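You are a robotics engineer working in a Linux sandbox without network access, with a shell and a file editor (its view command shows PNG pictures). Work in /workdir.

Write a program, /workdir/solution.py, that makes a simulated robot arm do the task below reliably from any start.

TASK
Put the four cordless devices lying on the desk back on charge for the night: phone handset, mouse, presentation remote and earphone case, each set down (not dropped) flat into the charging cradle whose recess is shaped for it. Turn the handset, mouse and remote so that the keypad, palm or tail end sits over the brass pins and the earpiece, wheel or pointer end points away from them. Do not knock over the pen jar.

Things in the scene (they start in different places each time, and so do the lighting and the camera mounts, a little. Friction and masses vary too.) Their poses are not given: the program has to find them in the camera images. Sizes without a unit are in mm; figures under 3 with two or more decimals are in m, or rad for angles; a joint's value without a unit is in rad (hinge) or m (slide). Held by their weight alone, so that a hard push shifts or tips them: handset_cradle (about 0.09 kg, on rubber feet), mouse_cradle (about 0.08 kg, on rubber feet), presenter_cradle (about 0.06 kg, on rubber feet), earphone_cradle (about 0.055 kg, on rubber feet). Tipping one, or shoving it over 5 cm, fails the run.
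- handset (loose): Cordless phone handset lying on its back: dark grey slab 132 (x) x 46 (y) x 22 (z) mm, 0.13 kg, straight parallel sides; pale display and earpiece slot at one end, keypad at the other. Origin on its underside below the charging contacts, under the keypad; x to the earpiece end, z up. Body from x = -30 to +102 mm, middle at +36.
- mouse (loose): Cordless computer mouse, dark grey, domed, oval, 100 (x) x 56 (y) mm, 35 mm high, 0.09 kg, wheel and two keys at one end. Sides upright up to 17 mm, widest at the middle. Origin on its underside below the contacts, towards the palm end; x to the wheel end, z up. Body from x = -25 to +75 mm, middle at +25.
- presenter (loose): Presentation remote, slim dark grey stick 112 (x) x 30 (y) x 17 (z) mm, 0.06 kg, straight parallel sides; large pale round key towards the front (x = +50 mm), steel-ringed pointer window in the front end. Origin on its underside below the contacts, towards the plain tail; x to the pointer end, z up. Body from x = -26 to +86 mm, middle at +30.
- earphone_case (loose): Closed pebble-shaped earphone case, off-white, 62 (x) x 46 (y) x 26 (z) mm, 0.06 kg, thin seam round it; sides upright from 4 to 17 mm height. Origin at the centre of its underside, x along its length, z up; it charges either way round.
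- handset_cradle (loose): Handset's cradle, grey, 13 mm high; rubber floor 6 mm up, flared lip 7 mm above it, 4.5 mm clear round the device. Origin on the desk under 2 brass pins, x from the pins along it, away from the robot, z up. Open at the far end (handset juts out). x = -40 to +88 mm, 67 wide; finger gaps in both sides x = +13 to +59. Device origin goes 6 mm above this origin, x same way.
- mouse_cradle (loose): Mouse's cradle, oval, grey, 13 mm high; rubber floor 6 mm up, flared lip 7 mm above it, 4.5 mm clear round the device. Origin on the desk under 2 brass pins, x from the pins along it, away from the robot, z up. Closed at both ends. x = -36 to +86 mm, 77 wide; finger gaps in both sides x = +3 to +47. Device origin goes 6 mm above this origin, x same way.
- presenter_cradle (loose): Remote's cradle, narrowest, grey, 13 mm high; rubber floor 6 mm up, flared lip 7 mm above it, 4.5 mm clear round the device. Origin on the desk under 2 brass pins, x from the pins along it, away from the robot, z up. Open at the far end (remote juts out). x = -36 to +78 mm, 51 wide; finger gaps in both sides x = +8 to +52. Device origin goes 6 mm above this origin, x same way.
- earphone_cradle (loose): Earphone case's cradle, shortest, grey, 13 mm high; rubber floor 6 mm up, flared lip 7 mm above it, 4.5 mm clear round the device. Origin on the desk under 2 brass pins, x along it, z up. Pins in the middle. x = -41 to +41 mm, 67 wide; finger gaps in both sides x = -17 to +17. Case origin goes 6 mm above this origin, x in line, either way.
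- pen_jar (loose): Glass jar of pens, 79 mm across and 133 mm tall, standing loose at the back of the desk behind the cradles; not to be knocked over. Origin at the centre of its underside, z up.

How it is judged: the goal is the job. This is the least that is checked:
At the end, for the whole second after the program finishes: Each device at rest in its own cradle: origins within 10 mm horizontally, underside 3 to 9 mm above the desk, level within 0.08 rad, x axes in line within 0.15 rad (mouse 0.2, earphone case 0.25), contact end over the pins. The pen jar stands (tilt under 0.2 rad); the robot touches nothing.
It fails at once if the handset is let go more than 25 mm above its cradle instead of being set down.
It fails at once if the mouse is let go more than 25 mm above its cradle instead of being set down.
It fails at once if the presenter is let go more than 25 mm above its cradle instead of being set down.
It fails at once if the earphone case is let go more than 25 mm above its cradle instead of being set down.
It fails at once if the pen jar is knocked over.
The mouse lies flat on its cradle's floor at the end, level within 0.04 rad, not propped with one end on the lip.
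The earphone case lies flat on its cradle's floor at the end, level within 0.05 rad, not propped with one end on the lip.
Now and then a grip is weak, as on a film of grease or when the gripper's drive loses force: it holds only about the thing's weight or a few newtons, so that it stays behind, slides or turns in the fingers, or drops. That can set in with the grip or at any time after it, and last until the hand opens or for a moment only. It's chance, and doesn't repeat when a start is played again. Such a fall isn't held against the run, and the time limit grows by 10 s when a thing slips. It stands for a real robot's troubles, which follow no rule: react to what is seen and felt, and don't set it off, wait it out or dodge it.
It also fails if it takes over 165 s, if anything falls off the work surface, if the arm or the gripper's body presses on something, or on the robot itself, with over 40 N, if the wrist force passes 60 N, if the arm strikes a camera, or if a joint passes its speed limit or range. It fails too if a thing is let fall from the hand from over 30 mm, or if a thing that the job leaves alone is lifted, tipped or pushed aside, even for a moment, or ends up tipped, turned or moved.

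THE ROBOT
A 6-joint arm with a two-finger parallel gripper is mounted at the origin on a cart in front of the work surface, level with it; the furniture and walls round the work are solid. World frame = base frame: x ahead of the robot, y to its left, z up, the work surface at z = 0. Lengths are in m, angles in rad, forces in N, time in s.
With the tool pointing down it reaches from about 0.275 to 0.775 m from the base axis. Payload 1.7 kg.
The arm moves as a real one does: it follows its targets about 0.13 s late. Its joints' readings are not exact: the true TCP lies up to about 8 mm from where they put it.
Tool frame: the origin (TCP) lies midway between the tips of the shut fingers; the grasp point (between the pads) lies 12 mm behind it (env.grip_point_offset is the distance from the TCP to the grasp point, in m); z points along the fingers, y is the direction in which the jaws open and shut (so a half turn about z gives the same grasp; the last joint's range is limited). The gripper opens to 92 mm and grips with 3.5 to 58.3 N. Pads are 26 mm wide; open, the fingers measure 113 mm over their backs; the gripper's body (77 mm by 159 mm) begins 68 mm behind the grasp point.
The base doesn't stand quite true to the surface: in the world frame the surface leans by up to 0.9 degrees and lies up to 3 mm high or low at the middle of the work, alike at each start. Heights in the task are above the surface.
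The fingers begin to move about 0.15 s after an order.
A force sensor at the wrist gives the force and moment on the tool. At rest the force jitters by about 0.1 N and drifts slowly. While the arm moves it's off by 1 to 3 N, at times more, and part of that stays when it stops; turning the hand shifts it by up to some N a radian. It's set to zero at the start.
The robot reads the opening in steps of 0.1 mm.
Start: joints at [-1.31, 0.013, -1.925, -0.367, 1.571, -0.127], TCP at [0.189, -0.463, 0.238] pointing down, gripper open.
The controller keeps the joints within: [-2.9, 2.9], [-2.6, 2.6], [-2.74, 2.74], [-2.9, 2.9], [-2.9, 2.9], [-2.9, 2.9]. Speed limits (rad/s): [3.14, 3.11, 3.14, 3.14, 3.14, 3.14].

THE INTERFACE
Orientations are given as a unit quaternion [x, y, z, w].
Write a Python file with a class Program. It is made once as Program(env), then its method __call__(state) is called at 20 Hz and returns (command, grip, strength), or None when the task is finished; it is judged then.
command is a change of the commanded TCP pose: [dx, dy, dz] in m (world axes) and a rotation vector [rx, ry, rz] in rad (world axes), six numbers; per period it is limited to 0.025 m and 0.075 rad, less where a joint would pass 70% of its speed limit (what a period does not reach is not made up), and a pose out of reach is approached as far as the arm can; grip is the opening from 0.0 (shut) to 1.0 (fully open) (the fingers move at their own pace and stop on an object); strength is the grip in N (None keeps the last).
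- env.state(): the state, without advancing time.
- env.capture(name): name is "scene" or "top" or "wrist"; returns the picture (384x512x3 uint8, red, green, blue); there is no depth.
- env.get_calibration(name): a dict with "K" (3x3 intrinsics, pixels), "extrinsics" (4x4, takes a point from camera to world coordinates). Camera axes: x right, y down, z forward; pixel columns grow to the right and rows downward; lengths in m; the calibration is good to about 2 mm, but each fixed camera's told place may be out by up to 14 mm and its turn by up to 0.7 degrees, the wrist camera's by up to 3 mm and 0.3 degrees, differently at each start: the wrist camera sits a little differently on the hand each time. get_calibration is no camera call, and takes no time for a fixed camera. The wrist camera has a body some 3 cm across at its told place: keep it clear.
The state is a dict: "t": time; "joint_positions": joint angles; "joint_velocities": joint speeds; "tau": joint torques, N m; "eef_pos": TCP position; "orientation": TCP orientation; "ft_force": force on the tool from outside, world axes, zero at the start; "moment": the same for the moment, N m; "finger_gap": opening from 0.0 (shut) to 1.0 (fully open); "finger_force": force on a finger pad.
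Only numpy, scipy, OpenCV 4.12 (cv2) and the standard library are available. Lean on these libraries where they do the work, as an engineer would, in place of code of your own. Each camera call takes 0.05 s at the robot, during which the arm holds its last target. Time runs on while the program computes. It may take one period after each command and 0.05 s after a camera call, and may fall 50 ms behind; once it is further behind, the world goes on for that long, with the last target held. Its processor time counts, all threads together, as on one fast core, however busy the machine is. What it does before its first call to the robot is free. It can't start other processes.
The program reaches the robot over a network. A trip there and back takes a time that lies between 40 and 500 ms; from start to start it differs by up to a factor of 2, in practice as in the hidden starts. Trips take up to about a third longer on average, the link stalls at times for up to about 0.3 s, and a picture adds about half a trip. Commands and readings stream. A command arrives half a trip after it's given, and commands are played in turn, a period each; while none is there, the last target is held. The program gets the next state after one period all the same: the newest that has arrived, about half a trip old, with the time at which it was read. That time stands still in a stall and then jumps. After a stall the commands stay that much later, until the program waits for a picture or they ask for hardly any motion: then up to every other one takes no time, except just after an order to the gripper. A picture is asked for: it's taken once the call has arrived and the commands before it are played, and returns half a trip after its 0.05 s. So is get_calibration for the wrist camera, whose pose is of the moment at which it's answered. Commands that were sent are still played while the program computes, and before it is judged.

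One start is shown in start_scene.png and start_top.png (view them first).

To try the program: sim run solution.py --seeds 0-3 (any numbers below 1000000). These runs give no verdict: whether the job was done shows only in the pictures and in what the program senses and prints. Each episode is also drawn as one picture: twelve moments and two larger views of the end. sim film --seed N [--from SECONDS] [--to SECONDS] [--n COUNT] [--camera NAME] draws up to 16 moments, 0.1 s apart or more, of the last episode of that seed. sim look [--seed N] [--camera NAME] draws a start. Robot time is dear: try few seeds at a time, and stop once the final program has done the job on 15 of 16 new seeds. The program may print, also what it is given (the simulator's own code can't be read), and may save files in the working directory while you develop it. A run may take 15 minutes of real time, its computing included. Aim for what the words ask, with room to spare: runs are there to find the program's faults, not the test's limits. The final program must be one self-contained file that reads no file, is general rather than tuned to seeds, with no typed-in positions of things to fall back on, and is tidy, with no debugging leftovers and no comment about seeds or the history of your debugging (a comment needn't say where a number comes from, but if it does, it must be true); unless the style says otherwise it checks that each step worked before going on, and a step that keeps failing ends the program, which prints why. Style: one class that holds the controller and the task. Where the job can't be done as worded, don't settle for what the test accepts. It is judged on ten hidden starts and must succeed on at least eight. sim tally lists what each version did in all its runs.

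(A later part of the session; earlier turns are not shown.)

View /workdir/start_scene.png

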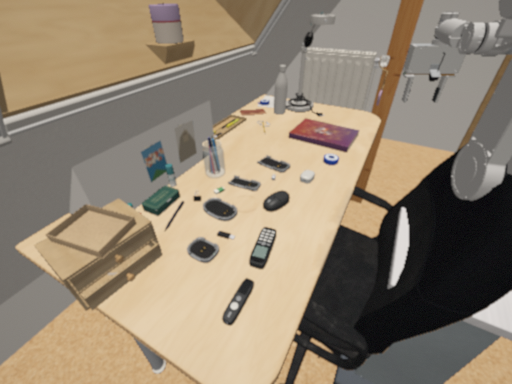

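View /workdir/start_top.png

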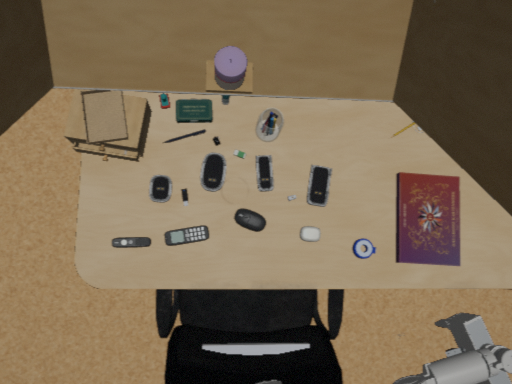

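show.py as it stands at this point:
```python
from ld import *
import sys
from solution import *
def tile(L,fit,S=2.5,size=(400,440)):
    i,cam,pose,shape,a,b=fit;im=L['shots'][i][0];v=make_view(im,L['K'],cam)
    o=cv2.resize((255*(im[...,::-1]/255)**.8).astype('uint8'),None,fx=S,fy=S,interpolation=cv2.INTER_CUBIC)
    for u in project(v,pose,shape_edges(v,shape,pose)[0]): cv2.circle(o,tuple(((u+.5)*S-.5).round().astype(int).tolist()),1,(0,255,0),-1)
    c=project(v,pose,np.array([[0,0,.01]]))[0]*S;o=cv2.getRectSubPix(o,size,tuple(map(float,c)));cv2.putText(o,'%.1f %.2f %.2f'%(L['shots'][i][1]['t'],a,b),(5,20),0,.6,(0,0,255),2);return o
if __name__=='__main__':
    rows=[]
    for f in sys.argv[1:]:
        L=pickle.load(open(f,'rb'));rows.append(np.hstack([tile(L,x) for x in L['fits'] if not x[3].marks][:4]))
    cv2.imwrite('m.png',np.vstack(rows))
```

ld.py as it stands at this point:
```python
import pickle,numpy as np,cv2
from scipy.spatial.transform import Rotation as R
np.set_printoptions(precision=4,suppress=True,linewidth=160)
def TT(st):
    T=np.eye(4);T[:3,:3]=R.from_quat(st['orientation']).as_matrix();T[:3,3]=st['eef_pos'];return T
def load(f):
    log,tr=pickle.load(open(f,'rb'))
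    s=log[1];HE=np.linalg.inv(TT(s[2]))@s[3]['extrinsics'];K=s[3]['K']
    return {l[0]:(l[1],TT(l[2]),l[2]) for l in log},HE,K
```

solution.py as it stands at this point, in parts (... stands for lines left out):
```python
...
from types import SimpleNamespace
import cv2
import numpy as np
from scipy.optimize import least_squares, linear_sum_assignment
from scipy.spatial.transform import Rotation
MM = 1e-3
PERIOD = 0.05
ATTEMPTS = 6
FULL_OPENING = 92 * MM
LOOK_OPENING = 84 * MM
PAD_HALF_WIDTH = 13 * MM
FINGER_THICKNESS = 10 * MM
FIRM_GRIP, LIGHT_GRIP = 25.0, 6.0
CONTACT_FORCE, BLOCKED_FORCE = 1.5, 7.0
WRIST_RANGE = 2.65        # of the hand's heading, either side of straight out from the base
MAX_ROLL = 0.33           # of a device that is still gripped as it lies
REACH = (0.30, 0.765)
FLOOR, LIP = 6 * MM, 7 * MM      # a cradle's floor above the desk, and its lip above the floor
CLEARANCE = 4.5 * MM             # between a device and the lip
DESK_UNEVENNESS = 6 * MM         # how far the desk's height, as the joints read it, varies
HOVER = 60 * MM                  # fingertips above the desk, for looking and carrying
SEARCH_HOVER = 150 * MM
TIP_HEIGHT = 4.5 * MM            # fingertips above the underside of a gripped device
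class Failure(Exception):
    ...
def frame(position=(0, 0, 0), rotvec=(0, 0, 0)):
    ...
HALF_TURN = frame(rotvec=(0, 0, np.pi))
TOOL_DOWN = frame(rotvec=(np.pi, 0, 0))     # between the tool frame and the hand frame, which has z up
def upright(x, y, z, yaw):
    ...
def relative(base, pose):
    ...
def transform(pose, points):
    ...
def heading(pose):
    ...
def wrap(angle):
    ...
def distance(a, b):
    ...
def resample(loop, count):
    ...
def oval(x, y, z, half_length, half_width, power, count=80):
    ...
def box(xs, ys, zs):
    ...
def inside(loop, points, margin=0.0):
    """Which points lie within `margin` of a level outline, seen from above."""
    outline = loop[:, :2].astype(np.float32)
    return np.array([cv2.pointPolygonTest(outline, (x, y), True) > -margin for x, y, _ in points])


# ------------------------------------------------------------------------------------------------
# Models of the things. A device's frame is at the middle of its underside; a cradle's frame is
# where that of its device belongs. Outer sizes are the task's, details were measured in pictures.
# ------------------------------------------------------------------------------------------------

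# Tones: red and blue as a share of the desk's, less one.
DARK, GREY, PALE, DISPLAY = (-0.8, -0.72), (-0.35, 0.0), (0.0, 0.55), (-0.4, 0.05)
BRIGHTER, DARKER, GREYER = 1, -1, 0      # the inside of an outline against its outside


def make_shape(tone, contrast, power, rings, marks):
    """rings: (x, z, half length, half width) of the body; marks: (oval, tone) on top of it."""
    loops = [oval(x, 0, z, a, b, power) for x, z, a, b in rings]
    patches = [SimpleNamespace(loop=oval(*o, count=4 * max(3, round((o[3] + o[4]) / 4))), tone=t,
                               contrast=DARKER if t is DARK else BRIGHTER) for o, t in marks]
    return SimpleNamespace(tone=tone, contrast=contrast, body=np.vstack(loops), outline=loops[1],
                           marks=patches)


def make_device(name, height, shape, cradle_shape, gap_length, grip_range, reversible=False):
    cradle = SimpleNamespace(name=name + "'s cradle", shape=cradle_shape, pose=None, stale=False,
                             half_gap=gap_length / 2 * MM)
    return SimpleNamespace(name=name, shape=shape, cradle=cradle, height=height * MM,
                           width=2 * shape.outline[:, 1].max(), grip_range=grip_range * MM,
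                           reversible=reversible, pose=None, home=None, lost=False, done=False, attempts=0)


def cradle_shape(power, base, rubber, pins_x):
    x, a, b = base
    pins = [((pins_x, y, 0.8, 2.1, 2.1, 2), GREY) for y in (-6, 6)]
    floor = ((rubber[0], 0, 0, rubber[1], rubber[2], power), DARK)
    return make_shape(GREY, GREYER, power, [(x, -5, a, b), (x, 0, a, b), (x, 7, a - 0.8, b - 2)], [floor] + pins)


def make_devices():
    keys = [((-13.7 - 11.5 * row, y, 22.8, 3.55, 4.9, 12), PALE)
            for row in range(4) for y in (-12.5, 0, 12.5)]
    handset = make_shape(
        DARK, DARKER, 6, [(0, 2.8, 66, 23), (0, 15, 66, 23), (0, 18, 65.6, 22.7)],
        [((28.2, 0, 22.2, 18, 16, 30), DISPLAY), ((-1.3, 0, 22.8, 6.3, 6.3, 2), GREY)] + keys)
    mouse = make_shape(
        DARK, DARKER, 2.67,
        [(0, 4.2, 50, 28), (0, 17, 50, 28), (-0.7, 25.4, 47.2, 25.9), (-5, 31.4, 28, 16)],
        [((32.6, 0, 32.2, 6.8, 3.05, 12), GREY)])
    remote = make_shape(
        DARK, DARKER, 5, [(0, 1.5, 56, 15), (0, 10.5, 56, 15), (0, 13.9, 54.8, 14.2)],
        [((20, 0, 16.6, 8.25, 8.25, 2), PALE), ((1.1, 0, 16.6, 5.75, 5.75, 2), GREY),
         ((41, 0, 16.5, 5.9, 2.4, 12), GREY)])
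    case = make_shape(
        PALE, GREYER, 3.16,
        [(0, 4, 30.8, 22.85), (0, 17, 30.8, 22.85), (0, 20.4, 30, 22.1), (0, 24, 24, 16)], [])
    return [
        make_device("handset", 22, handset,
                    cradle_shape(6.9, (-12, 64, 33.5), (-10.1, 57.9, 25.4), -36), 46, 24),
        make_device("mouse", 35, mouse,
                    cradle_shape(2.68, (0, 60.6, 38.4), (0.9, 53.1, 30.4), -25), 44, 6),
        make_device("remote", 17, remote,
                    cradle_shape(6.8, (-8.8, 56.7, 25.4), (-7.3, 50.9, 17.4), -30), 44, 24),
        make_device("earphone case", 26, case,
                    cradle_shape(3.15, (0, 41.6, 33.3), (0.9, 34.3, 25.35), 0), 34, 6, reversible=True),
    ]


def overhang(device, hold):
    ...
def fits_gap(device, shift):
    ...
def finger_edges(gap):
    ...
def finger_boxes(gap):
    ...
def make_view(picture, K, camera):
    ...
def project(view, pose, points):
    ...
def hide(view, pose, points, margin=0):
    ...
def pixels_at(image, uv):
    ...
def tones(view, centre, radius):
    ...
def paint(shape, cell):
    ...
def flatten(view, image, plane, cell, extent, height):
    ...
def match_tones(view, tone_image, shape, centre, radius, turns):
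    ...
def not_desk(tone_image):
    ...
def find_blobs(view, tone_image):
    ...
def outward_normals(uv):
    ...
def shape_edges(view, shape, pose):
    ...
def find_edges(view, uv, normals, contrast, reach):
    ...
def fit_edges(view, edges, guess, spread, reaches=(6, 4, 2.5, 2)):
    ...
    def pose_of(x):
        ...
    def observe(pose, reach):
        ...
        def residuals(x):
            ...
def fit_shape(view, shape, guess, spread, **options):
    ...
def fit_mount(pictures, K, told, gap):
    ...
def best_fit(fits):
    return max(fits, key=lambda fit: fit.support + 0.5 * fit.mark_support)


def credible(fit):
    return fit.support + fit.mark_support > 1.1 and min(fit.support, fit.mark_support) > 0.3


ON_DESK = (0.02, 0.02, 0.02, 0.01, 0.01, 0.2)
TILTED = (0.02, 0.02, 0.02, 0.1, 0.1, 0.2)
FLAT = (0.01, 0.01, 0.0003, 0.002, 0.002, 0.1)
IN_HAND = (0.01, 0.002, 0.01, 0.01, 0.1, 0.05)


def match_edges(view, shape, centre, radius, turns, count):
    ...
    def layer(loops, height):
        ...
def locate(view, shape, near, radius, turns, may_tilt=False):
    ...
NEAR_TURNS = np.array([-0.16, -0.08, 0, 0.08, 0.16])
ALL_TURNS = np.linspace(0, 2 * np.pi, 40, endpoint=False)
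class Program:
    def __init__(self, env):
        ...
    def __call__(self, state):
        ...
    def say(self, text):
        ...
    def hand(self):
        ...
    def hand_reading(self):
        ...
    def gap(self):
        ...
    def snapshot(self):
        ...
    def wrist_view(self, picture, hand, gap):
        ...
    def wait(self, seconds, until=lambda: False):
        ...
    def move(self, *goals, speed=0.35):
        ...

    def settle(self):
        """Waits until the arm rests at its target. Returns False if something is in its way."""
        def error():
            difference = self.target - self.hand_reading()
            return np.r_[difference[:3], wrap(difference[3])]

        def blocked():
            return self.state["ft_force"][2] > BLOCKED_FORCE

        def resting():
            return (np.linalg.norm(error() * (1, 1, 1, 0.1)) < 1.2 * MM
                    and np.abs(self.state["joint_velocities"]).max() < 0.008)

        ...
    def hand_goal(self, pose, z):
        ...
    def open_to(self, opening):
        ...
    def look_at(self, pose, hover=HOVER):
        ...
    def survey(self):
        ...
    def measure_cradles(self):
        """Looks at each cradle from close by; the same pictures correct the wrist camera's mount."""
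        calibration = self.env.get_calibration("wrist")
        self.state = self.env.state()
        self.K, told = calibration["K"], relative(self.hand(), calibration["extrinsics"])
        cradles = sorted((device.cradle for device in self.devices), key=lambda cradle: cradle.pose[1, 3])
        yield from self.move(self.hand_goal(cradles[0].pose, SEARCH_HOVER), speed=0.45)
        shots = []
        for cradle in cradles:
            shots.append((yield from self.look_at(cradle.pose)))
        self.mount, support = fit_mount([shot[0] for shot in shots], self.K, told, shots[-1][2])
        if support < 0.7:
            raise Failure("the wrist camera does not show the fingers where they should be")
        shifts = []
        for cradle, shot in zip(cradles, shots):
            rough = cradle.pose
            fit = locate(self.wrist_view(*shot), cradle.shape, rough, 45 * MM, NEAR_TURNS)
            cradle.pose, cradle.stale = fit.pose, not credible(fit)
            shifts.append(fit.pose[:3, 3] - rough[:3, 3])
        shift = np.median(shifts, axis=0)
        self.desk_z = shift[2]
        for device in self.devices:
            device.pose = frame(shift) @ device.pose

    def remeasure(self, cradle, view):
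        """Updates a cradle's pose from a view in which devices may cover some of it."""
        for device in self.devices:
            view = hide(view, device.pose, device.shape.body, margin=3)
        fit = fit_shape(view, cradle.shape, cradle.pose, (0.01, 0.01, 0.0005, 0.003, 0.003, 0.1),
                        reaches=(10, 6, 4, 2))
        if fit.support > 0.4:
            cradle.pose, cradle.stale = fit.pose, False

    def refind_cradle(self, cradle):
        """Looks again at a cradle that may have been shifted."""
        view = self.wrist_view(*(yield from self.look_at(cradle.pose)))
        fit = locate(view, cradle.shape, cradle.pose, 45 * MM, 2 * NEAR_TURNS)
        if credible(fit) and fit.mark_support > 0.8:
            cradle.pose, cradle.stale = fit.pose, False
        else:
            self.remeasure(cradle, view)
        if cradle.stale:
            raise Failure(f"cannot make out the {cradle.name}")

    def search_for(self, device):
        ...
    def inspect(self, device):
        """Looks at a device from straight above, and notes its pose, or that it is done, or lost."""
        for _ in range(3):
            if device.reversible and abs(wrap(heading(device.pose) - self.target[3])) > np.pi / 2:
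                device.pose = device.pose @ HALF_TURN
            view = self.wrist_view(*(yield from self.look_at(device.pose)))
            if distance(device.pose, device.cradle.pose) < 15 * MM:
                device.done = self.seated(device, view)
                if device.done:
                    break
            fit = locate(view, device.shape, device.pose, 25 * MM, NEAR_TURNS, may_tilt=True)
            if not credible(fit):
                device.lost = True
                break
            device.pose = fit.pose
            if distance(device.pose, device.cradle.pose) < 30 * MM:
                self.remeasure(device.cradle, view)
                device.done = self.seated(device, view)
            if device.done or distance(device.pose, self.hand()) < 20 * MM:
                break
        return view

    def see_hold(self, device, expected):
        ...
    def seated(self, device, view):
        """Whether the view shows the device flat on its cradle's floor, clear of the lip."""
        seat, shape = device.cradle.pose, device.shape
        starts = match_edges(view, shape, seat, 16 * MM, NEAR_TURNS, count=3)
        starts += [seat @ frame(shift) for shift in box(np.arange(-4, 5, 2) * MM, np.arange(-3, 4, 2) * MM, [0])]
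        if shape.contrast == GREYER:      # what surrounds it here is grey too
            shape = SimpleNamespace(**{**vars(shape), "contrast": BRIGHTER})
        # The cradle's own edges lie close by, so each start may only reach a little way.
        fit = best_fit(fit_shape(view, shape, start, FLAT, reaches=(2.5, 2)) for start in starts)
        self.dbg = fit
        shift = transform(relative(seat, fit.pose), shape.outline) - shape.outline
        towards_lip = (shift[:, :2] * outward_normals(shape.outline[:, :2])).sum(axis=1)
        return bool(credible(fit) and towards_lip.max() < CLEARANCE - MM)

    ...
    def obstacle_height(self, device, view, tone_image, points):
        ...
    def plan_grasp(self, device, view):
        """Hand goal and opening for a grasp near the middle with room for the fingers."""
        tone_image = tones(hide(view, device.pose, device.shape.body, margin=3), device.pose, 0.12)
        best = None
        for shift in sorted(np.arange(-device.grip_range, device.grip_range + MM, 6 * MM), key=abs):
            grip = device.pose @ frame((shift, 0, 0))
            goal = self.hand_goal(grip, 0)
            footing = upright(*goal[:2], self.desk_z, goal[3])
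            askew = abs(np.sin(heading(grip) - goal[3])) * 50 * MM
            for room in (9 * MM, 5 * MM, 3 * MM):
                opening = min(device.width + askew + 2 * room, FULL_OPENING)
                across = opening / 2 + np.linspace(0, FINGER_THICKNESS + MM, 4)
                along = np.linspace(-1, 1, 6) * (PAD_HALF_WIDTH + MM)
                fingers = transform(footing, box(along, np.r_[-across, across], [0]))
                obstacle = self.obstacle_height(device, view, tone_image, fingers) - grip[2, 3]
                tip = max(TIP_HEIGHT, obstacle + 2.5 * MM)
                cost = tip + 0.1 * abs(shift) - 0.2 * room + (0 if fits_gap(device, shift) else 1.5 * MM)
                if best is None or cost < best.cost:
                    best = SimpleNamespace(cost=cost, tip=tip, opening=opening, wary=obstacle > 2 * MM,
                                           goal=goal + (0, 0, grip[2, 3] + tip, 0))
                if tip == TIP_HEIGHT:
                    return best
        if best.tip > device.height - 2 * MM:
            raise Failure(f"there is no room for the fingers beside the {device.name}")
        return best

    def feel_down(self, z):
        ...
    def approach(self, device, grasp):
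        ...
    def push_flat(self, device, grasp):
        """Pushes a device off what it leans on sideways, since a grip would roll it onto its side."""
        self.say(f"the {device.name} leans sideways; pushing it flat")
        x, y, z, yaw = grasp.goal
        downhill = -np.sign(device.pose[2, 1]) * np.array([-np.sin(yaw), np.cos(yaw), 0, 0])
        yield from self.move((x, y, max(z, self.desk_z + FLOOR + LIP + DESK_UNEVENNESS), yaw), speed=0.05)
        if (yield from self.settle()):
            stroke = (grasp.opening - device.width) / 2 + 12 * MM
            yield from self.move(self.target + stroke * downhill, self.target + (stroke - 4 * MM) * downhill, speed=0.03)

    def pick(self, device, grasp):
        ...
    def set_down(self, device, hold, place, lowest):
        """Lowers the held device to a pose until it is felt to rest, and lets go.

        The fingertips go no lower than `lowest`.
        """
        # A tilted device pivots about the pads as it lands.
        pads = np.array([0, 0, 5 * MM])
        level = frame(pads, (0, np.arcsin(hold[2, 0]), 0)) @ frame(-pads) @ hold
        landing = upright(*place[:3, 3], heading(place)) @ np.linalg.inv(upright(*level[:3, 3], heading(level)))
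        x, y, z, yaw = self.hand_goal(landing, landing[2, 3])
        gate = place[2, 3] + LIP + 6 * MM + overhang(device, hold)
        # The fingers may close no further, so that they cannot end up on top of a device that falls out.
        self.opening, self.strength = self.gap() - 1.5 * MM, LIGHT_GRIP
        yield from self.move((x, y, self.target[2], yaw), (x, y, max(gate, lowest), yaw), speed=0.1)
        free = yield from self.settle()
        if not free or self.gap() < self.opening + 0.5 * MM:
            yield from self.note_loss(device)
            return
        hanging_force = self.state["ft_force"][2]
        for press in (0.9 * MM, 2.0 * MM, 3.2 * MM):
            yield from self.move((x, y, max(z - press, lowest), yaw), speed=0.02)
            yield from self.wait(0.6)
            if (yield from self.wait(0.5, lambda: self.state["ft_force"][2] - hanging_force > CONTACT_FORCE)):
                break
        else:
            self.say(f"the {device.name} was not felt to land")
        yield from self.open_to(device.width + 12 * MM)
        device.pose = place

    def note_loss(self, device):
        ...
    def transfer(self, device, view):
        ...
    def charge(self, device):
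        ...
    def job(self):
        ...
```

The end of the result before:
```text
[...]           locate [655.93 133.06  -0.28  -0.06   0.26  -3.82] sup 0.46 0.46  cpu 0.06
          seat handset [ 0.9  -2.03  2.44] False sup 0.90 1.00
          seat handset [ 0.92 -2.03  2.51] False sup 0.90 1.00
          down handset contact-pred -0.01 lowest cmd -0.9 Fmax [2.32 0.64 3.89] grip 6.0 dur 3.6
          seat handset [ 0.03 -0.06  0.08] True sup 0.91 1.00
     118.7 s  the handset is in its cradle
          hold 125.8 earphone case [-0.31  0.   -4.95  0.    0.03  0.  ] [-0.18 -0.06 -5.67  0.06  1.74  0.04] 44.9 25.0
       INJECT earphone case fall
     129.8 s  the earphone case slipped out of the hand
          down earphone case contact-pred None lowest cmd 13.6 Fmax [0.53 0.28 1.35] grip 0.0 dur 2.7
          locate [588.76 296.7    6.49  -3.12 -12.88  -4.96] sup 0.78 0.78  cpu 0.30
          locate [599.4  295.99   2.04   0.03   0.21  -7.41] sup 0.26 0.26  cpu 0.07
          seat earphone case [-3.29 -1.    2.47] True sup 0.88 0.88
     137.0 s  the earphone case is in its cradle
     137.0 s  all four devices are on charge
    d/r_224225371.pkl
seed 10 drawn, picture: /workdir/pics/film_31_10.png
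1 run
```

```bash
cd /workdir; python3 - <<'E'
from show import *
t=[]
for f,times in (('224091392',(32,37,86,99)),('224225371',(48,60,107,137))):
    L=pickle.load(open('d/r_%s.pkl'%f,'rb'))
    for T in times:
        F=[x for x in L['fits'] if x[4]>0 and x[3].tone!=GREY];x=min(F[::-1],key=lambda x:abs(L['shots'][x[0]][1]['t']-T));t.append(tile(L,x,S=2,size=(500,600)))
cv2.imwrite('m.png',np.vstack([np.hstack(t[:4]),np.hstack(t[4:])]))
E
```

View /workdir/m.png

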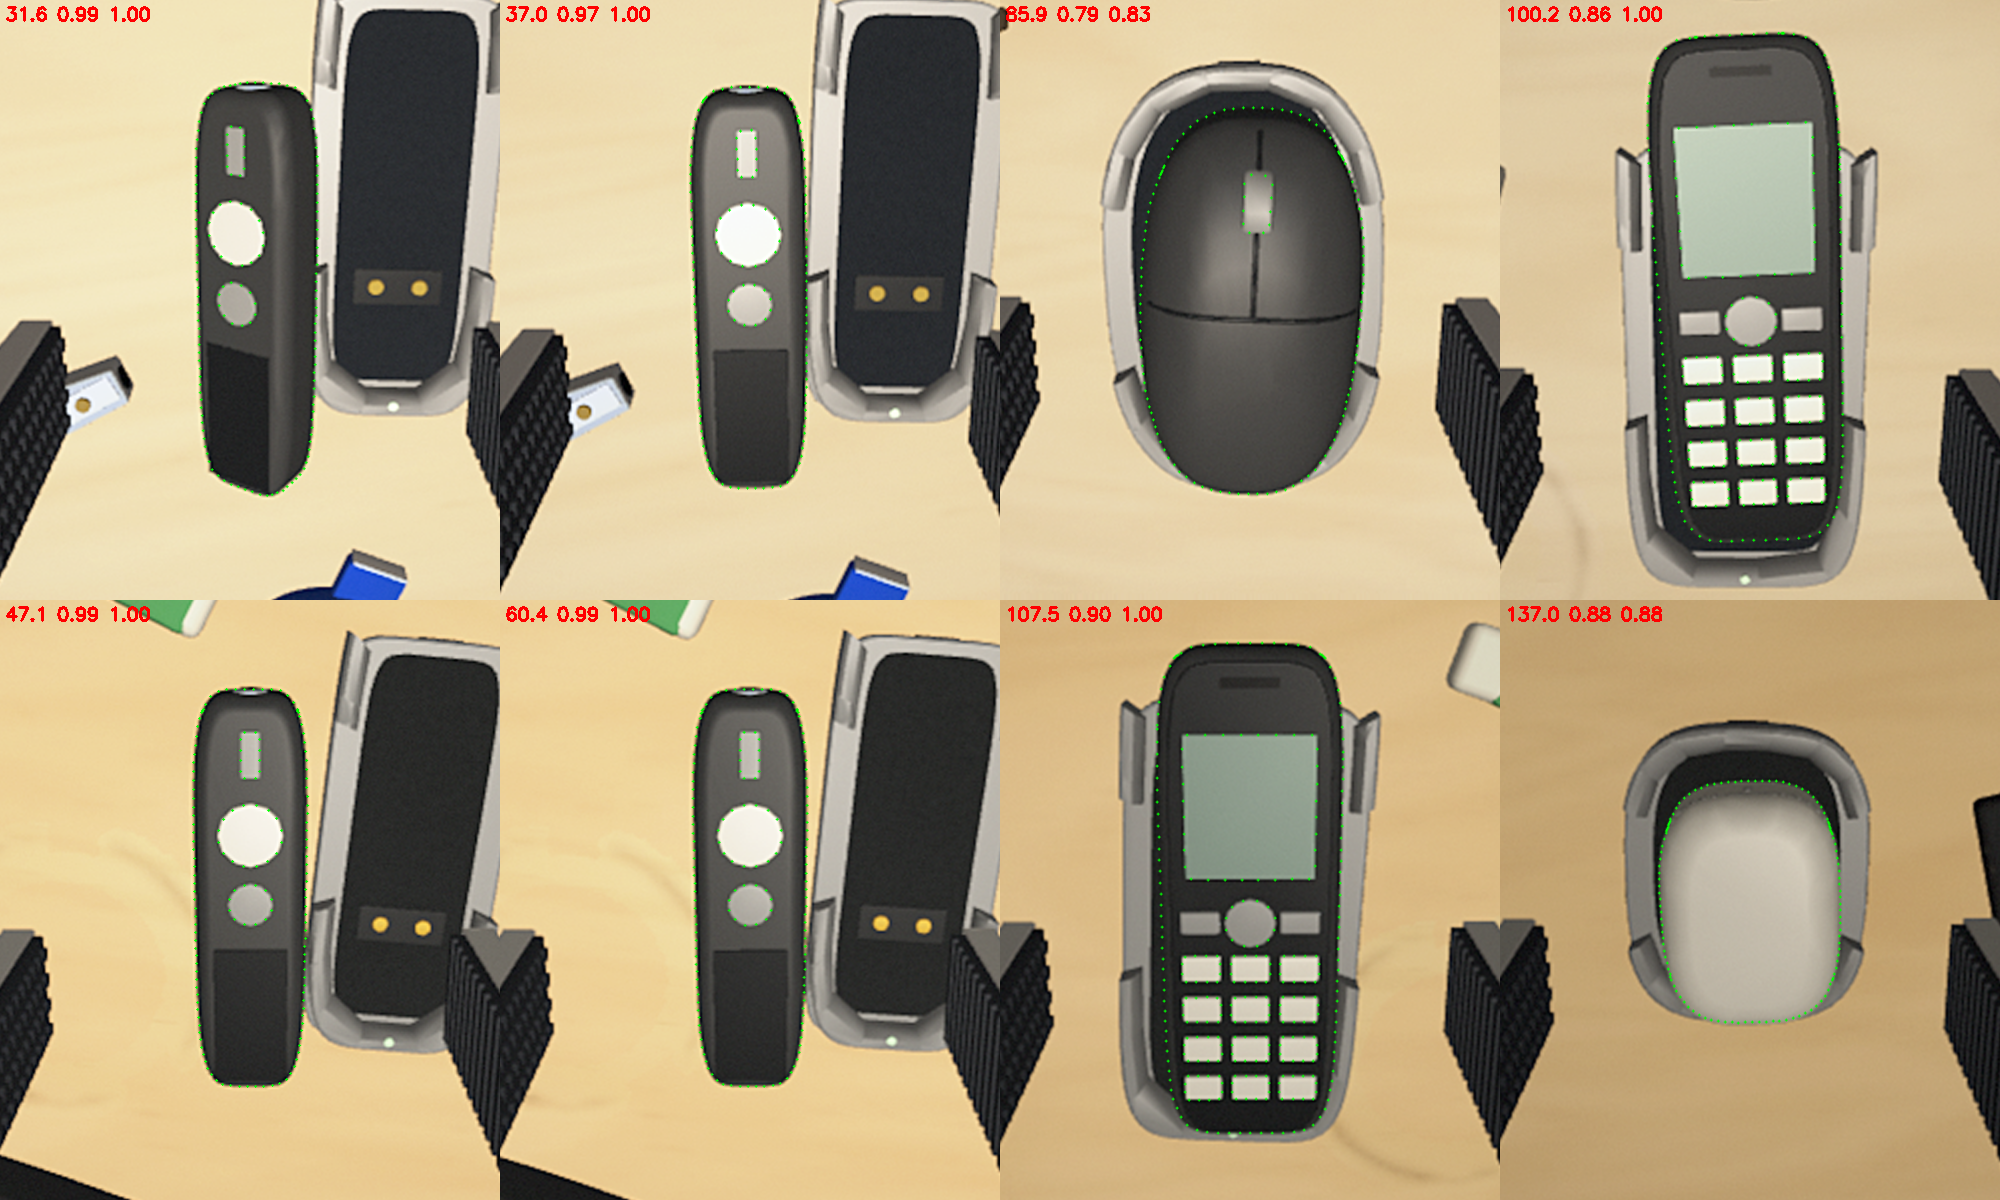

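```bash
cd /workdir; python3 - <<'E'
s=open('solution.py').read()
def rep(a,b):
    global s
    assert a in s,a
    s=s.replace(a,b)
rep("        self.dbg = fit\n","")
rep("CLEARANCE - MM)","CLEARANCE - 1.5 * MM)")
rep('''                tip = max(TIP_HEIGHT, obstacle + 2.5 * MM)
                cost = tip + 0.1 * abs(shift) - 0.2 * room + (0 if fits_gap(device, shift) else 1.5 * MM)
''','''                tip = max(TIP_HEIGHT, obstacle + 1.5 * MM)
                on_shoulder = max(tip + 4 * MM - device.shape.outline[0, 2], 0)
                cost = tip + 2 * on_shoulder + 0.1 * abs(shift) - 0.2 * room + 1.5 * MM * (not fits_gap(device, shift))
''')
rep("wary=obstacle > 2 * MM","wary=obstacle > MM")
rep("(-7.3, 50.9, 17.4), -30), 44, 24)","(-7.3, 50.9, 17.4), -30), 44, 36)")
rep('''            self.remeasure(cradle, view)
        if cradle.stale:
            raise Failure(f"cannot make out the {cradle.name}")
''','''            self.remeasure(cradle, view)
        cradle.stale = False
''')
rep('''            cradle.pose, cradle.stale = fit.pose, False
        else:''','''            cradle.pose = fit.pose
        else:''')
rep('''        if fit.support > 0.4:
            cradle.pose, cradle.stale = fit.pose, False''','''        if fit.support > 0.4:
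            cradle.pose = fit.pose''')
rep('''            cradle.pose, cradle.stale = fit.pose, not credible(fit)
''','''            if not credible(fit):
                raise Failure(f"the wrist camera does not show the {cradle.name} where the overhead camera did")
            cradle.pose = fit.pose
''')
rep('''            return self.state["ft_force"][2] > BLOCKED_FORCE
''','''            return self.state["ft_force"][2] > BLOCKED_FORCE and joint_speed() < 0.05
''')
rep('''            return (np.linalg.norm(error() * (1, 1, 1, 0.1)) < 1.2 * MM
                    and np.abs(self.state["joint_velocities"]).max() < 0.008)
''','''            return np.linalg.norm(error() * (1, 1, 1, 0.1)) < 1.2 * MM and joint_speed() < 0.008
''')
rep('''        def blocked():''','''        def joint_speed():
            return np.abs(self.state["joint_velocities"]).max()

        def blocked():''')
rep("self.opening, self.strength = self.gap() - 1.5 * MM, LIGHT_GRIP","self.opening, self.strength = min(self.gap(), device.width - MM) - 1.5 * MM, LIGHT_GRIP")
rep('''            yield from self.move(self.target + stroke * downhill, self.target + (stroke - 4 * MM) * downhill, speed=0.03)''','''            end = self.target + stroke * downhill
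            yield from self.move(end, end - 4 * MM * downhill, speed=0.03)''')
rep("BRIGHTER, DARKER, GREYER = 1, -1, 0      # the inside of an outline against its outside","# How the inside of an outline looks against its outside; GREYER is less red than the desk.\nBRIGHTER, DARKER, GREYER = 1, -1, 0")
rep("ON_DESK = (","# How far a pose may be from its guess, along (m) and about (rad) the thing's own axes.\nON_DESK = (")
rep("def make_device(name, height, shape, cradle_shape, gap_length, grip_range, reversible=False):\n    cradle = SimpleNamespace(name=name + \"'s cradle\", shape=cradle_shape,",
    "def make_device(name, height, shape, recess, gap_length, grip_range, reversible=False):\n    \"\"\"Sizes in mm. `grip_range` is how far from its middle the device may be gripped.\"\"\"\n    cradle = SimpleNamespace(name=name + \"'s cradle\", shape=recess,")
rep("def cradle_shape(power, base, rubber, pins_x):\n","def cradle_shape(power, base, rubber, pins_x):\n    \"\"\"The base and the rubber floor are (x, half length, half width) in mm.\"\"\"\n")
rep('''    """rings: (x, z, half length, half width) of the body; marks: (oval, tone) on top of it."""''','''    """Rings are (x, z, half length, half width) in mm; marks are (oval, tone) on top of the body.

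    The second ring, at the top of the upright sides, serves as the outline.
    """''')
rep("Outer sizes are the task's, details were measured in pictures.","The sizes were fitted to pictures, starting from the task's.")
rep('''"""Looks again at a cradle that may have been shifted."""''','''"""Looks again at a cradle that may have been shifted; one that is too hidden keeps its pose."""''')
open('solution.py','w').write(s)
s=open('devtail.txt').read()
s=s.replace("f=s.dbg;","f=_LAST[0];").replace("class _Env:","_bf=best_fit; _LAST=[0]\ndef best_fit(f):\n    _LAST[0]=_bf(f); return _LAST[0]\nclass _Env:")
open('devtail.txt','w').write(s)
E
awk 'length>120' solution.py; python3 -m pyflakes solution.py 2>&1 | head; sed -n '/^def match_edges/,$p' solution.py | head -420
python3 -c "
from ld import *
import glob
for f in sorted(glob.glob('d/r_*')):
    L=pickle.load(open(f,'rb'));F=np.array([t[0]['ft_force'][2] for t in L['tr'] if t[0]['eef_pos'][2]>.04]);print(F.min().round(1),F.max().round(1),end=' | ')"
```

```text
def match_edges(view, shape, centre, radius, turns, count):
    """The best few distinct poses within `radius` of `centre`, by how well edge directions agree."""
    cell = 2 * MM
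    half = np.ceil(np.abs(shape.outline[:, :2]).max(axis=0) / cell).astype(int) + 3
    steps = int(radius / cell)
    weights = (-0.6, 0, 1) if shape.contrast == GREYER and not shape.marks else (1 / 3, 1 / 3, 1 / 3)
    grey = cv2.GaussianBlur(view.image @ np.float32(weights), (0, 0), 1.2)
    shown = (view.hidden == 0).astype(np.float32)

    def layer(loops, height):
        """The direction in which the picture should brighten, along some outlines at one height."""
        field = np.zeros((2 * half[1] + 1, 2 * half[0] + 1, 2), np.float32)
        for loop, contrast in loops:
            dense = resample(loop, 4 * len(loop))[:, :2]
            column, row = (dense / cell + half).round().astype(int).T
            field[row, column] = outward_normals(dense) * (1 if contrast == DARKER else -1)
        return field / (field ** 2).sum(), height

    layers = []
    if shape.tone is not GREY:
        layers.append(layer([(shape.outline, shape.contrast)], shape.outline[0, 2] - 3 * MM))
    if shape.marks:
        layers.append(layer([(mark.loop, mark.contrast) for mark in shape.marks], shape.marks[0].loop[0, 2]))
    matches = []
    for turn in turns:
        plane = upright(*centre[:3, 3], heading(centre) + turn)
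        score = 0
        for template, height in layers:
            flat, valid = (flatten(view, image, plane, cell, half + steps, height) for image in (grey, shown))
            slope = np.dstack([cv2.Sobel(flat, -1, 1, 0), cv2.Sobel(flat, -1, 0, 1)]) / 8
            slope *= (valid / (cv2.magnitude(slope[..., 0], slope[..., 1]) + 2))[..., None]
            score = score + cv2.matchTemplate(slope, template, cv2.TM_CCORR)
        for _ in range(2):
            _, top, _, at = cv2.minMaxLoc(score)
            matches.append((top, plane @ frame(((at[0] - steps) * cell, (at[1] - steps) * cell, 0))))
            cv2.circle(score, at, 3, -9, -1)
    poses = []
    for _, pose in sorted(matches, key=lambda match: -match[0]):
        if all(distance(pose, other) > 5 * MM or abs(wrap(heading(pose) - heading(other))) > 0.2 for other in poses):
            poses.append(pose)
    return poses[:count]


def locate(view, shape, near, radius, turns, may_tilt=False):
    """Fits a shape that lies somewhere round the pose `near`, trying the likeliest matches."""
    starts = match_edges(view, shape, near, radius, turns, count=6)
    fit = best_fit(fit_shape(view, shape, start, ON_DESK) for start in starts[:3])
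    if may_tilt and fit.support < 0.95:
        # The match cannot tell the height, so each start is also tried nearer to the camera.
        nearer = [frame(0.045 * (view.camera - start)[:3, 3]) @ start for start in starts]
        return best_fit([fit] + [fit_shape(view, shape, start, TILTED) for start in [near] + starts + nearer])
    return fit


NEAR_TURNS = np.array([-0.16, -0.08, 0, 0.08, 0.16])
ALL_TURNS = np.linspace(0, 2 * np.pi, 40, endpoint=False)


# ------------------------------------------------------------------------------------------------
# The controller and the task. Steps are generators that yield one command a period.
# ------------------------------------------------------------------------------------------------

class Program:
    def __init__(self, env):
        self.env = env
        self.devices = make_devices()
        self.state = env.state()
        self.target = self.hand_reading()      # x, y, z, heading of the hand, which always points down
        self.opening, self.strength = LOOK_OPENING, FIRM_GRIP
        self.K = self.mount = None             # the wrist camera's intrinsics and pose in the hand frame
        self.desk_z = 0.0
        self.held_gap = self.lost_at = None
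        self.steps = self.job()

    def __call__(self, state):
        self.state = state
        if self.held_gap is not None and self.lost_at is None and self.gap() < self.held_gap - 8 * MM:
            self.lost_at = self.hand()
        try:
            step = next(self.steps)
        except StopIteration:
            return None
        except Failure as reason:
            self.say(f"giving up: {reason}")
            return None
        self.target = self.target + step
        return [*step[:3], 0.0, 0.0, step[3]], float(np.clip(self.opening / FULL_OPENING, 0, 1)), self.strength

    def say(self, text):
        print(f"{self.state['t']:6.1f} s  {text}")

    # Senses -------------------------------------------------------------------------------------

    def hand(self):
        tool = frame(self.state["eef_pos"], Rotation.from_quat(self.state["orientation"]).as_rotvec())
        return tool @ TOOL_DOWN

    def hand_reading(self):
        return np.r_[self.state["eef_pos"], heading(self.hand())]

    def gap(self):
        return self.state["finger_gap"] * FULL_OPENING

    def snapshot(self):
        """A wrist picture with the hand's pose and the fingers' gap."""
        picture = self.env.capture("wrist")
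        self.state = self.env.state()
        return picture, self.hand(), self.gap()

    def wrist_view(self, picture, hand, gap):
        view = make_view(picture, self.K, hand @ self.mount)
        for corners in finger_boxes(gap):
            view = hide(view, hand, corners)
        return view

    # Motion -------------------------------------------------------------------------------------

    def wait(self, seconds, until=lambda: False):
        """Holds still until the condition is met or the time is up, and tells which."""
        for _ in range(round(seconds / PERIOD)):
            if until():
                return True
            yield np.zeros(4)
        return until()

    def move(self, *goals, speed=0.35):
        """Moves smoothly to the last of some (x, y, z, heading), rounding the corners at the others."""
        steps, start, here = np.zeros((0, 4)), 0, self.target
        for goal in goals:
            leg = np.asarray(goal) - here
            seconds = max(np.pi / 2 * np.linalg.norm(leg[:3]) / speed, np.pi / 2 * abs(leg[3]) / 1.3,
                          np.sqrt(np.linalg.norm(leg[:3]) / 0.12), 0.2)
            count = int(np.ceil(seconds / PERIOD))
            shares = -0.5 * np.diff(np.cos(np.linspace(0, np.pi, count + 1)))
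            start = max(len(steps) - min(count, len(steps) - start) // 3, 0)
            steps = np.vstack([steps, np.zeros((start + count - len(steps), 4))])
            steps[start:] += shares[:, None] * leg
            here = here + leg
        yield from steps

    def settle(self):
        """Waits until the arm rests at its target. Returns False if something is in its way."""
        def error():
            difference = self.target - self.hand_reading()
            return np.r_[difference[:3], wrap(difference[3])]

        def joint_speed():
            return np.abs(self.state["joint_velocities"]).max()

        def blocked():
            return self.state["ft_force"][2] > BLOCKED_FORCE and joint_speed() < 0.05

        def resting():
            return np.linalg.norm(error() * (1, 1, 1, 0.1)) < 1.2 * MM and joint_speed() < 0.008

        for _ in range(3):
            if (yield from self.wait(3.0, lambda: resting() or blocked())):
                return not blocked()
            # The arm's controller has left out some of the motion, so that part is asked for again.
            goal, self.target = self.target, self.target - error()
            yield from self.move(goal, speed=0.1)
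        raise Failure("the arm does not reach its target")

    def hand_goal(self, pose, z):
        """The hand over a pose at height z, lined up with it as far as the wrist turns."""
        x, y = pose[:2, 3] * np.clip(np.hypot(*pose[:2, 3]), *REACH) / np.hypot(*pose[:2, 3])
        bearing = np.arctan2(y, x)
        return np.array([x, y, z, bearing + np.clip(wrap(heading(pose) - bearing), -WRIST_RANGE, WRIST_RANGE)])

    def open_to(self, opening):
        self.held_gap = None
        self.opening = min(opening, FULL_OPENING)
        if not (yield from self.wait(3.0, lambda: abs(self.gap() - self.opening) < 2 * MM)):
            raise Failure("the fingers do not open")

    def look_at(self, pose, hover=HOVER):
        """Takes a snapshot with the empty hand at rest over a pose. A low hand first rises straight up."""
        clear = self.desk_z + HOVER
        goals = [self.hand_goal(pose, self.desk_z + hover)]
        if self.target[2] < clear - 10 * MM:
            goals.insert(0, np.r_[self.target[:2], clear, self.target[3]])
        for step in self.move(*goals):
            if self.target[2] > clear - 15 * MM:
                self.opening = LOOK_OPENING
            yield step
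        if not (yield from self.settle()):
            raise Failure("the hand has run into something")
        return self.snapshot()

    # Finding things -----------------------------------------------------------------------------

    def survey(self):
        """Rough poses of all devices and cradles from the overhead camera."""
        calibration = self.env.get_calibration("top")
        view = make_view(self.env.capture("top"), calibration["K"], calibration["extrinsics"])
        tone_image = tones(view, frame((np.mean(REACH), 0, 0)), 0.2)
        things = self.devices + [device.cradle for device in self.devices]
        blobs = find_blobs(view, tone_image)
        if len(blobs) < len(things):
            raise Failure(f"the overhead camera shows only {len(blobs)} things")
        turns = np.r_[NEAR_TURNS[::2], NEAR_TURNS[::2] + np.pi]
        matches = [[match_tones(view, tone_image, thing.shape, blob, 14 * MM, turns) for blob in blobs]
                   for thing in things]
        _, choice = linear_sum_assignment([[score for score, _ in row] for row in matches], maximize=True)
        for thing, row, index in zip(things, matches, choice):
            score, thing.pose = row[index]
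            if score < 0.5:
                raise Failure(f"the overhead camera does not show the {thing.name}")
        for cradle in things[len(self.devices):]:
            if cradle.pose[:2, 0] @ cradle.pose[:2, 3] < 0:      # cradles point away from the robot
                cradle.pose = cradle.pose @ HALF_TURN @ frame((-2 * cradle.shape.outline[:, 0].mean(), 0, 0))
            cradle.pose[2, 3] = FLOOR

    def measure_cradles(self):
        """Looks at each cradle from close by; the same pictures correct the wrist camera's mount."""
        calibration = self.env.get_calibration("wrist")
        self.state = self.env.state()
        self.K, told = calibration["K"], relative(self.hand(), calibration["extrinsics"])
        cradles = sorted((device.cradle for device in self.devices), key=lambda cradle: cradle.pose[1, 3])
        yield from self.move(self.hand_goal(cradles[0].pose, SEARCH_HOVER), speed=0.45)
        shots = []
        for cradle in cradles:
            shots.append((yield from self.look_at(cradle.pose)))
        self.mount, support = fit_mount([shot[0] for shot in shots], self.K, told, shots[-1][2])
        if support < 0.7:
            raise Failure("the wrist camera does not show the fingers where they should be")
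        shifts = []
        for cradle, shot in zip(cradles, shots):
            rough = cradle.pose
            fit = locate(self.wrist_view(*shot), cradle.shape, rough, 45 * MM, NEAR_TURNS)
            if not credible(fit):
                raise Failure(f"the wrist camera does not show the {cradle.name} where the overhead camera did")
            cradle.pose = fit.pose
            shifts.append(fit.pose[:3, 3] - rough[:3, 3])
        shift = np.median(shifts, axis=0)
        self.desk_z = shift[2]
        for device in self.devices:
            device.pose = frame(shift) @ device.pose

    def remeasure(self, cradle, view):
        """Updates a cradle's pose from a view in which devices may cover some of it."""
        for device in self.devices:
            view = hide(view, device.pose, device.shape.body, margin=3)
        fit = fit_shape(view, cradle.shape, cradle.pose, (0.01, 0.01, 0.0005, 0.003, 0.003, 0.1),
                        reaches=(10, 6, 4, 2))
        if fit.support > 0.4:
            cradle.pose = fit.pose

    def refind_cradle(self, cradle):
        """Looks again at a cradle that may have been shifted; one that is too hidden keeps its pose."""
        view = self.wrist_view(*(yield from self.look_at(cradle.pose)))
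        fit = locate(view, cradle.shape, cradle.pose, 45 * MM, 2 * NEAR_TURNS)
        if credible(fit) and fit.mark_support > 0.8:
            cradle.pose = fit.pose
        else:
            self.remeasure(cradle, view)
        cradle.stale = False

    def search_for(self, device):
        """Looks for a device from higher up, round the place where it was last known to be."""
        for turn in (0, 1.2, -1.2):
            view = self.wrist_view(*(yield from self.look_at(device.pose @ upright(0, 0, 0, turn), SEARCH_HOVER)))
            fit = locate(view, device.shape, upright(*device.pose[:2, 3], self.desk_z, 0), 0.13, ALL_TURNS,
                         may_tilt=True)
            if credible(fit):
                device.pose, device.lost = fit.pose, False
                return
        raise Failure(f"cannot find the {device.name} lying face up")

    def inspect(self, device):
        """Looks at a device from straight above, and notes its pose, or that it is done, or lost."""
        for _ in range(3):
            if device.reversible and abs(wrap(heading(device.pose) - self.target[3])) > np.pi / 2:
                device.pose = device.pose @ HALF_TURN
            view = self.wrist_view(*(yield from self.look_at(device.pose)))
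            if distance(device.pose, device.cradle.pose) < 15 * MM:
                device.done = self.seated(device, view)
                if device.done:
                    break
            fit = locate(view, device.shape, device.pose, 25 * MM, NEAR_TURNS, may_tilt=True)
            if not credible(fit):
                device.lost = True
                break
            device.pose = fit.pose
            if distance(device.pose, device.cradle.pose) < 30 * MM:
                self.remeasure(device.cradle, view)
                device.done = self.seated(device, view)
            if device.done or distance(device.pose, self.hand()) < 20 * MM:
                break
        return view

    def see_hold(self, device, expected):
        """The device's pose in the hand frame, or None if it is not in the hand."""
        picture, _, gap = self.snapshot()
        if gap < 5 * MM or (gap < device.width - 8 * MM and self.state["finger_force"] < 1):
            return None
        view = self.wrist_view(picture, np.eye(4), gap)
        best = None
        for drop, pitch in ((0, 0), (6, 0), (0, 0.25), (0, -0.25), (6, 0.5), (6, -0.5), (12, 0)):
            start = frame((0, 0, -drop * MM), (0, pitch, 0)) @ expected
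            fit = fit_shape(view, device.shape, start, IN_HAND, reaches=(10, 5, 2.5, 2))
            if best is None or fit.support > best.support:
                best = fit
            if best.support > 0.75:
                break
        return best.pose if best.support > 0.4 else expected

    def seated(self, device, view):
        """Whether the view shows the device flat on its cradle's floor, clear of the lip."""
        seat, shape = device.cradle.pose, device.shape
        starts = match_edges(view, shape, seat, 16 * MM, NEAR_TURNS, count=3)
        starts += [seat @ frame(shift) for shift in box(np.arange(-4, 5, 2) * MM, np.arange(-3, 4, 2) * MM, [0])]
        if shape.contrast == GREYER:      # what surrounds it here is grey too
            shape = SimpleNamespace(**{**vars(shape), "contrast": BRIGHTER})
        # The cradle's own edges lie close by, so each start may only reach a little way.
        fit = best_fit(fit_shape(view, shape, start, FLAT, reaches=(2.5, 2)) for start in starts)
        shift = transform(relative(seat, fit.pose), shape.outline) - shape.outline
        towards_lip = (shift[:, :2] * outward_normals(shape.outline[:, :2])).sum(axis=1)
        return bool(credible(fit) and towards_lip.max() < CLEARANCE - 1.5 * MM)

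    # Handling -----------------------------------------------------------------------------------

    def obstacle_height(self, device, view, tone_image, points):
        """Height of whatever lies under some points beside the device."""
        uv = project(view, np.eye(4), points)
        covered = not_desk(pixels_at(tone_image, uv))
        height = self.desk_z + np.where(covered, 2 * LIP, -DESK_UNEVENNESS)
        for other in self.devices:
            local = transform(np.linalg.inv(other.cradle.pose), points)
            if np.abs(local[:, :2]).max(axis=1).min() < 0.1:
                on = inside(other.cradle.shape.outline, local, 3 * MM)
                low = (np.abs(local[:, 0]) < other.cradle.half_gap - MM) | inside(other.shape.outline, local)
                height[on] = other.cradle.pose[2, 3] + np.where(low, 0, LIP)[on]
            if other is not device and distance(other.pose, device.pose) < 0.15:
                on = inside(other.shape.outline, transform(np.linalg.inv(other.pose), points), 3 * MM)
                height[on] = other.pose[2, 3] + other.height
        return height.max()

    def plan_grasp(self, device, view):
        """Hand goal and opening for a grasp near the middle with room for the fingers."""
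        tone_image = tones(hide(view, device.pose, device.shape.body, margin=3), device.pose, 0.12)
        best = None
        for shift in sorted(np.arange(-device.grip_range, device.grip_range + MM, 6 * MM), key=abs):
            grip = device.pose @ frame((shift, 0, 0))
            goal = self.hand_goal(grip, 0)
            footing = upright(*goal[:2], self.desk_z, goal[3])
            askew = abs(np.sin(heading(grip) - goal[3])) * 50 * MM
            for room in (9 * MM, 5 * MM, 3 * MM):
                opening = min(device.width + askew + 2 * room, FULL_OPENING)
                across = opening / 2 + np.linspace(0, FINGER_THICKNESS + MM, 4)
                along = np.linspace(-1, 1, 6) * (PAD_HALF_WIDTH + MM)
                fingers = transform(footing, box(along, np.r_[-across, across], [0]))
                obstacle = self.obstacle_height(device, view, tone_image, fingers) - grip[2, 3]
                tip = max(TIP_HEIGHT, obstacle + 1.5 * MM)
                on_shoulder = max(tip + 4 * MM - device.shape.outline[0, 2], 0)
                cost = tip + 2 * on_shoulder + 0.1 * abs(shift) - 0.2 * room + 1.5 * MM * (not fits_gap(device, shift))
                if best is None or cost < best.cost:
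                    best = SimpleNamespace(cost=cost, tip=tip, opening=opening, wary=obstacle > MM,
                                           goal=goal + (0, 0, grip[2, 3] + tip, 0))
                if tip == TIP_HEIGHT:
                    return best
        if best.tip > device.height - 2 * MM:
            raise Failure(f"there is no room for the fingers beside the {device.name}")
        return best

    def feel_down(self, z):
        """Lowers the open hand slowly to height z, or to just above what it meets on the way."""
        resting_force = self.state["ft_force"][2]
        while self.target[2] > z:
            if self.state["ft_force"][2] - resting_force > CONTACT_FORCE:
                yield from self.move(np.r_[self.target[:2], self.hand_reading()[2] + MM, self.target[3]])
                return
            yield np.array([0, 0, -0.0015 * PERIOD, 0])

    def approach(self, device, grasp):
        """Brings the opened fingers to just above the device."""
        x, y, z, yaw = grasp.goal
        self.opening = grasp.opening
        yield from self.move((x, y, self.target[2], yaw),
                             (x, y, max(device.pose[2, 3] + device.height + 12 * MM, z), yaw))

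    def push_flat(self, device, grasp):
        """Pushes a device off what it leans on sideways, since a grip would roll it onto its side."""
        self.say(f"the {device.name} leans sideways; pushing it flat")
        x, y, z, yaw = grasp.goal
        downhill = -np.sign(device.pose[2, 1]) * np.array([-np.sin(yaw), np.cos(yaw), 0, 0])
        yield from self.move((x, y, max(z, self.desk_z + FLOOR + LIP + DESK_UNEVENNESS), yaw), speed=0.05)
        if (yield from self.settle()):
            stroke = (grasp.opening - device.width) / 2 + 12 * MM
            end = self.target + stroke * downhill
            yield from self.move(end, end - 4 * MM * downhill, speed=0.03)

    def pick(self, device, grasp):
        """Grips the device. Returns its pose in the hand frame, or None if the grip is no good."""
        if grasp.wary:
            yield from self.settle()
            yield from self.move(grasp.goal + (0, 0, 2.5 * MM, 0), speed=0.03)
            if (yield from self.settle()):
                yield from self.feel_down(grasp.goal[2])
        else:
            yield from self.move(grasp.goal, speed=0.05)
        if not (yield from self.settle()):
            self.say(f"the fingers met something beside the {device.name}")
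            return None
        hold = relative(self.hand(), device.pose)
        self.opening, self.strength = 0.0, FIRM_GRIP
        gripped = yield from self.wait(2.0, lambda: self.state["finger_force"] > 0.7 * FIRM_GRIP)
        if not gripped or abs(self.gap() - device.width) > 7 * MM:
            self.say(f"poor grip on the {device.name}")
            yield from self.open_to(grasp.opening)
            return None
        self.held_gap, self.lost_at = self.gap(), None
        return frame((hold[0, 3], 0, hold[2, 3]), (0, -np.arcsin(hold[2, 0]), 0))

    def set_down(self, device, hold, place, lowest):
        """Lowers the held device to a pose until it is felt to rest, and lets go.

        The fingertips go no lower than `lowest`.
        """
        # A tilted device pivots about the pads as it lands.
-2.0 1.7 | -2.2 1.3 | -2.4 1.4 | -2.5 1.1 | -2.8 1.4 | -1.9 1.2 | -2.2 1.0 | -2.5 1.1 | -2.4 1.3 | -1.4 1.4 | -2.4 1.2 | -2.3 1.4 | -2.4 1.7 | -1.6 1.2 | -2.0 1.2 | -2.9 1.2 | -2.4 1.1 |
```

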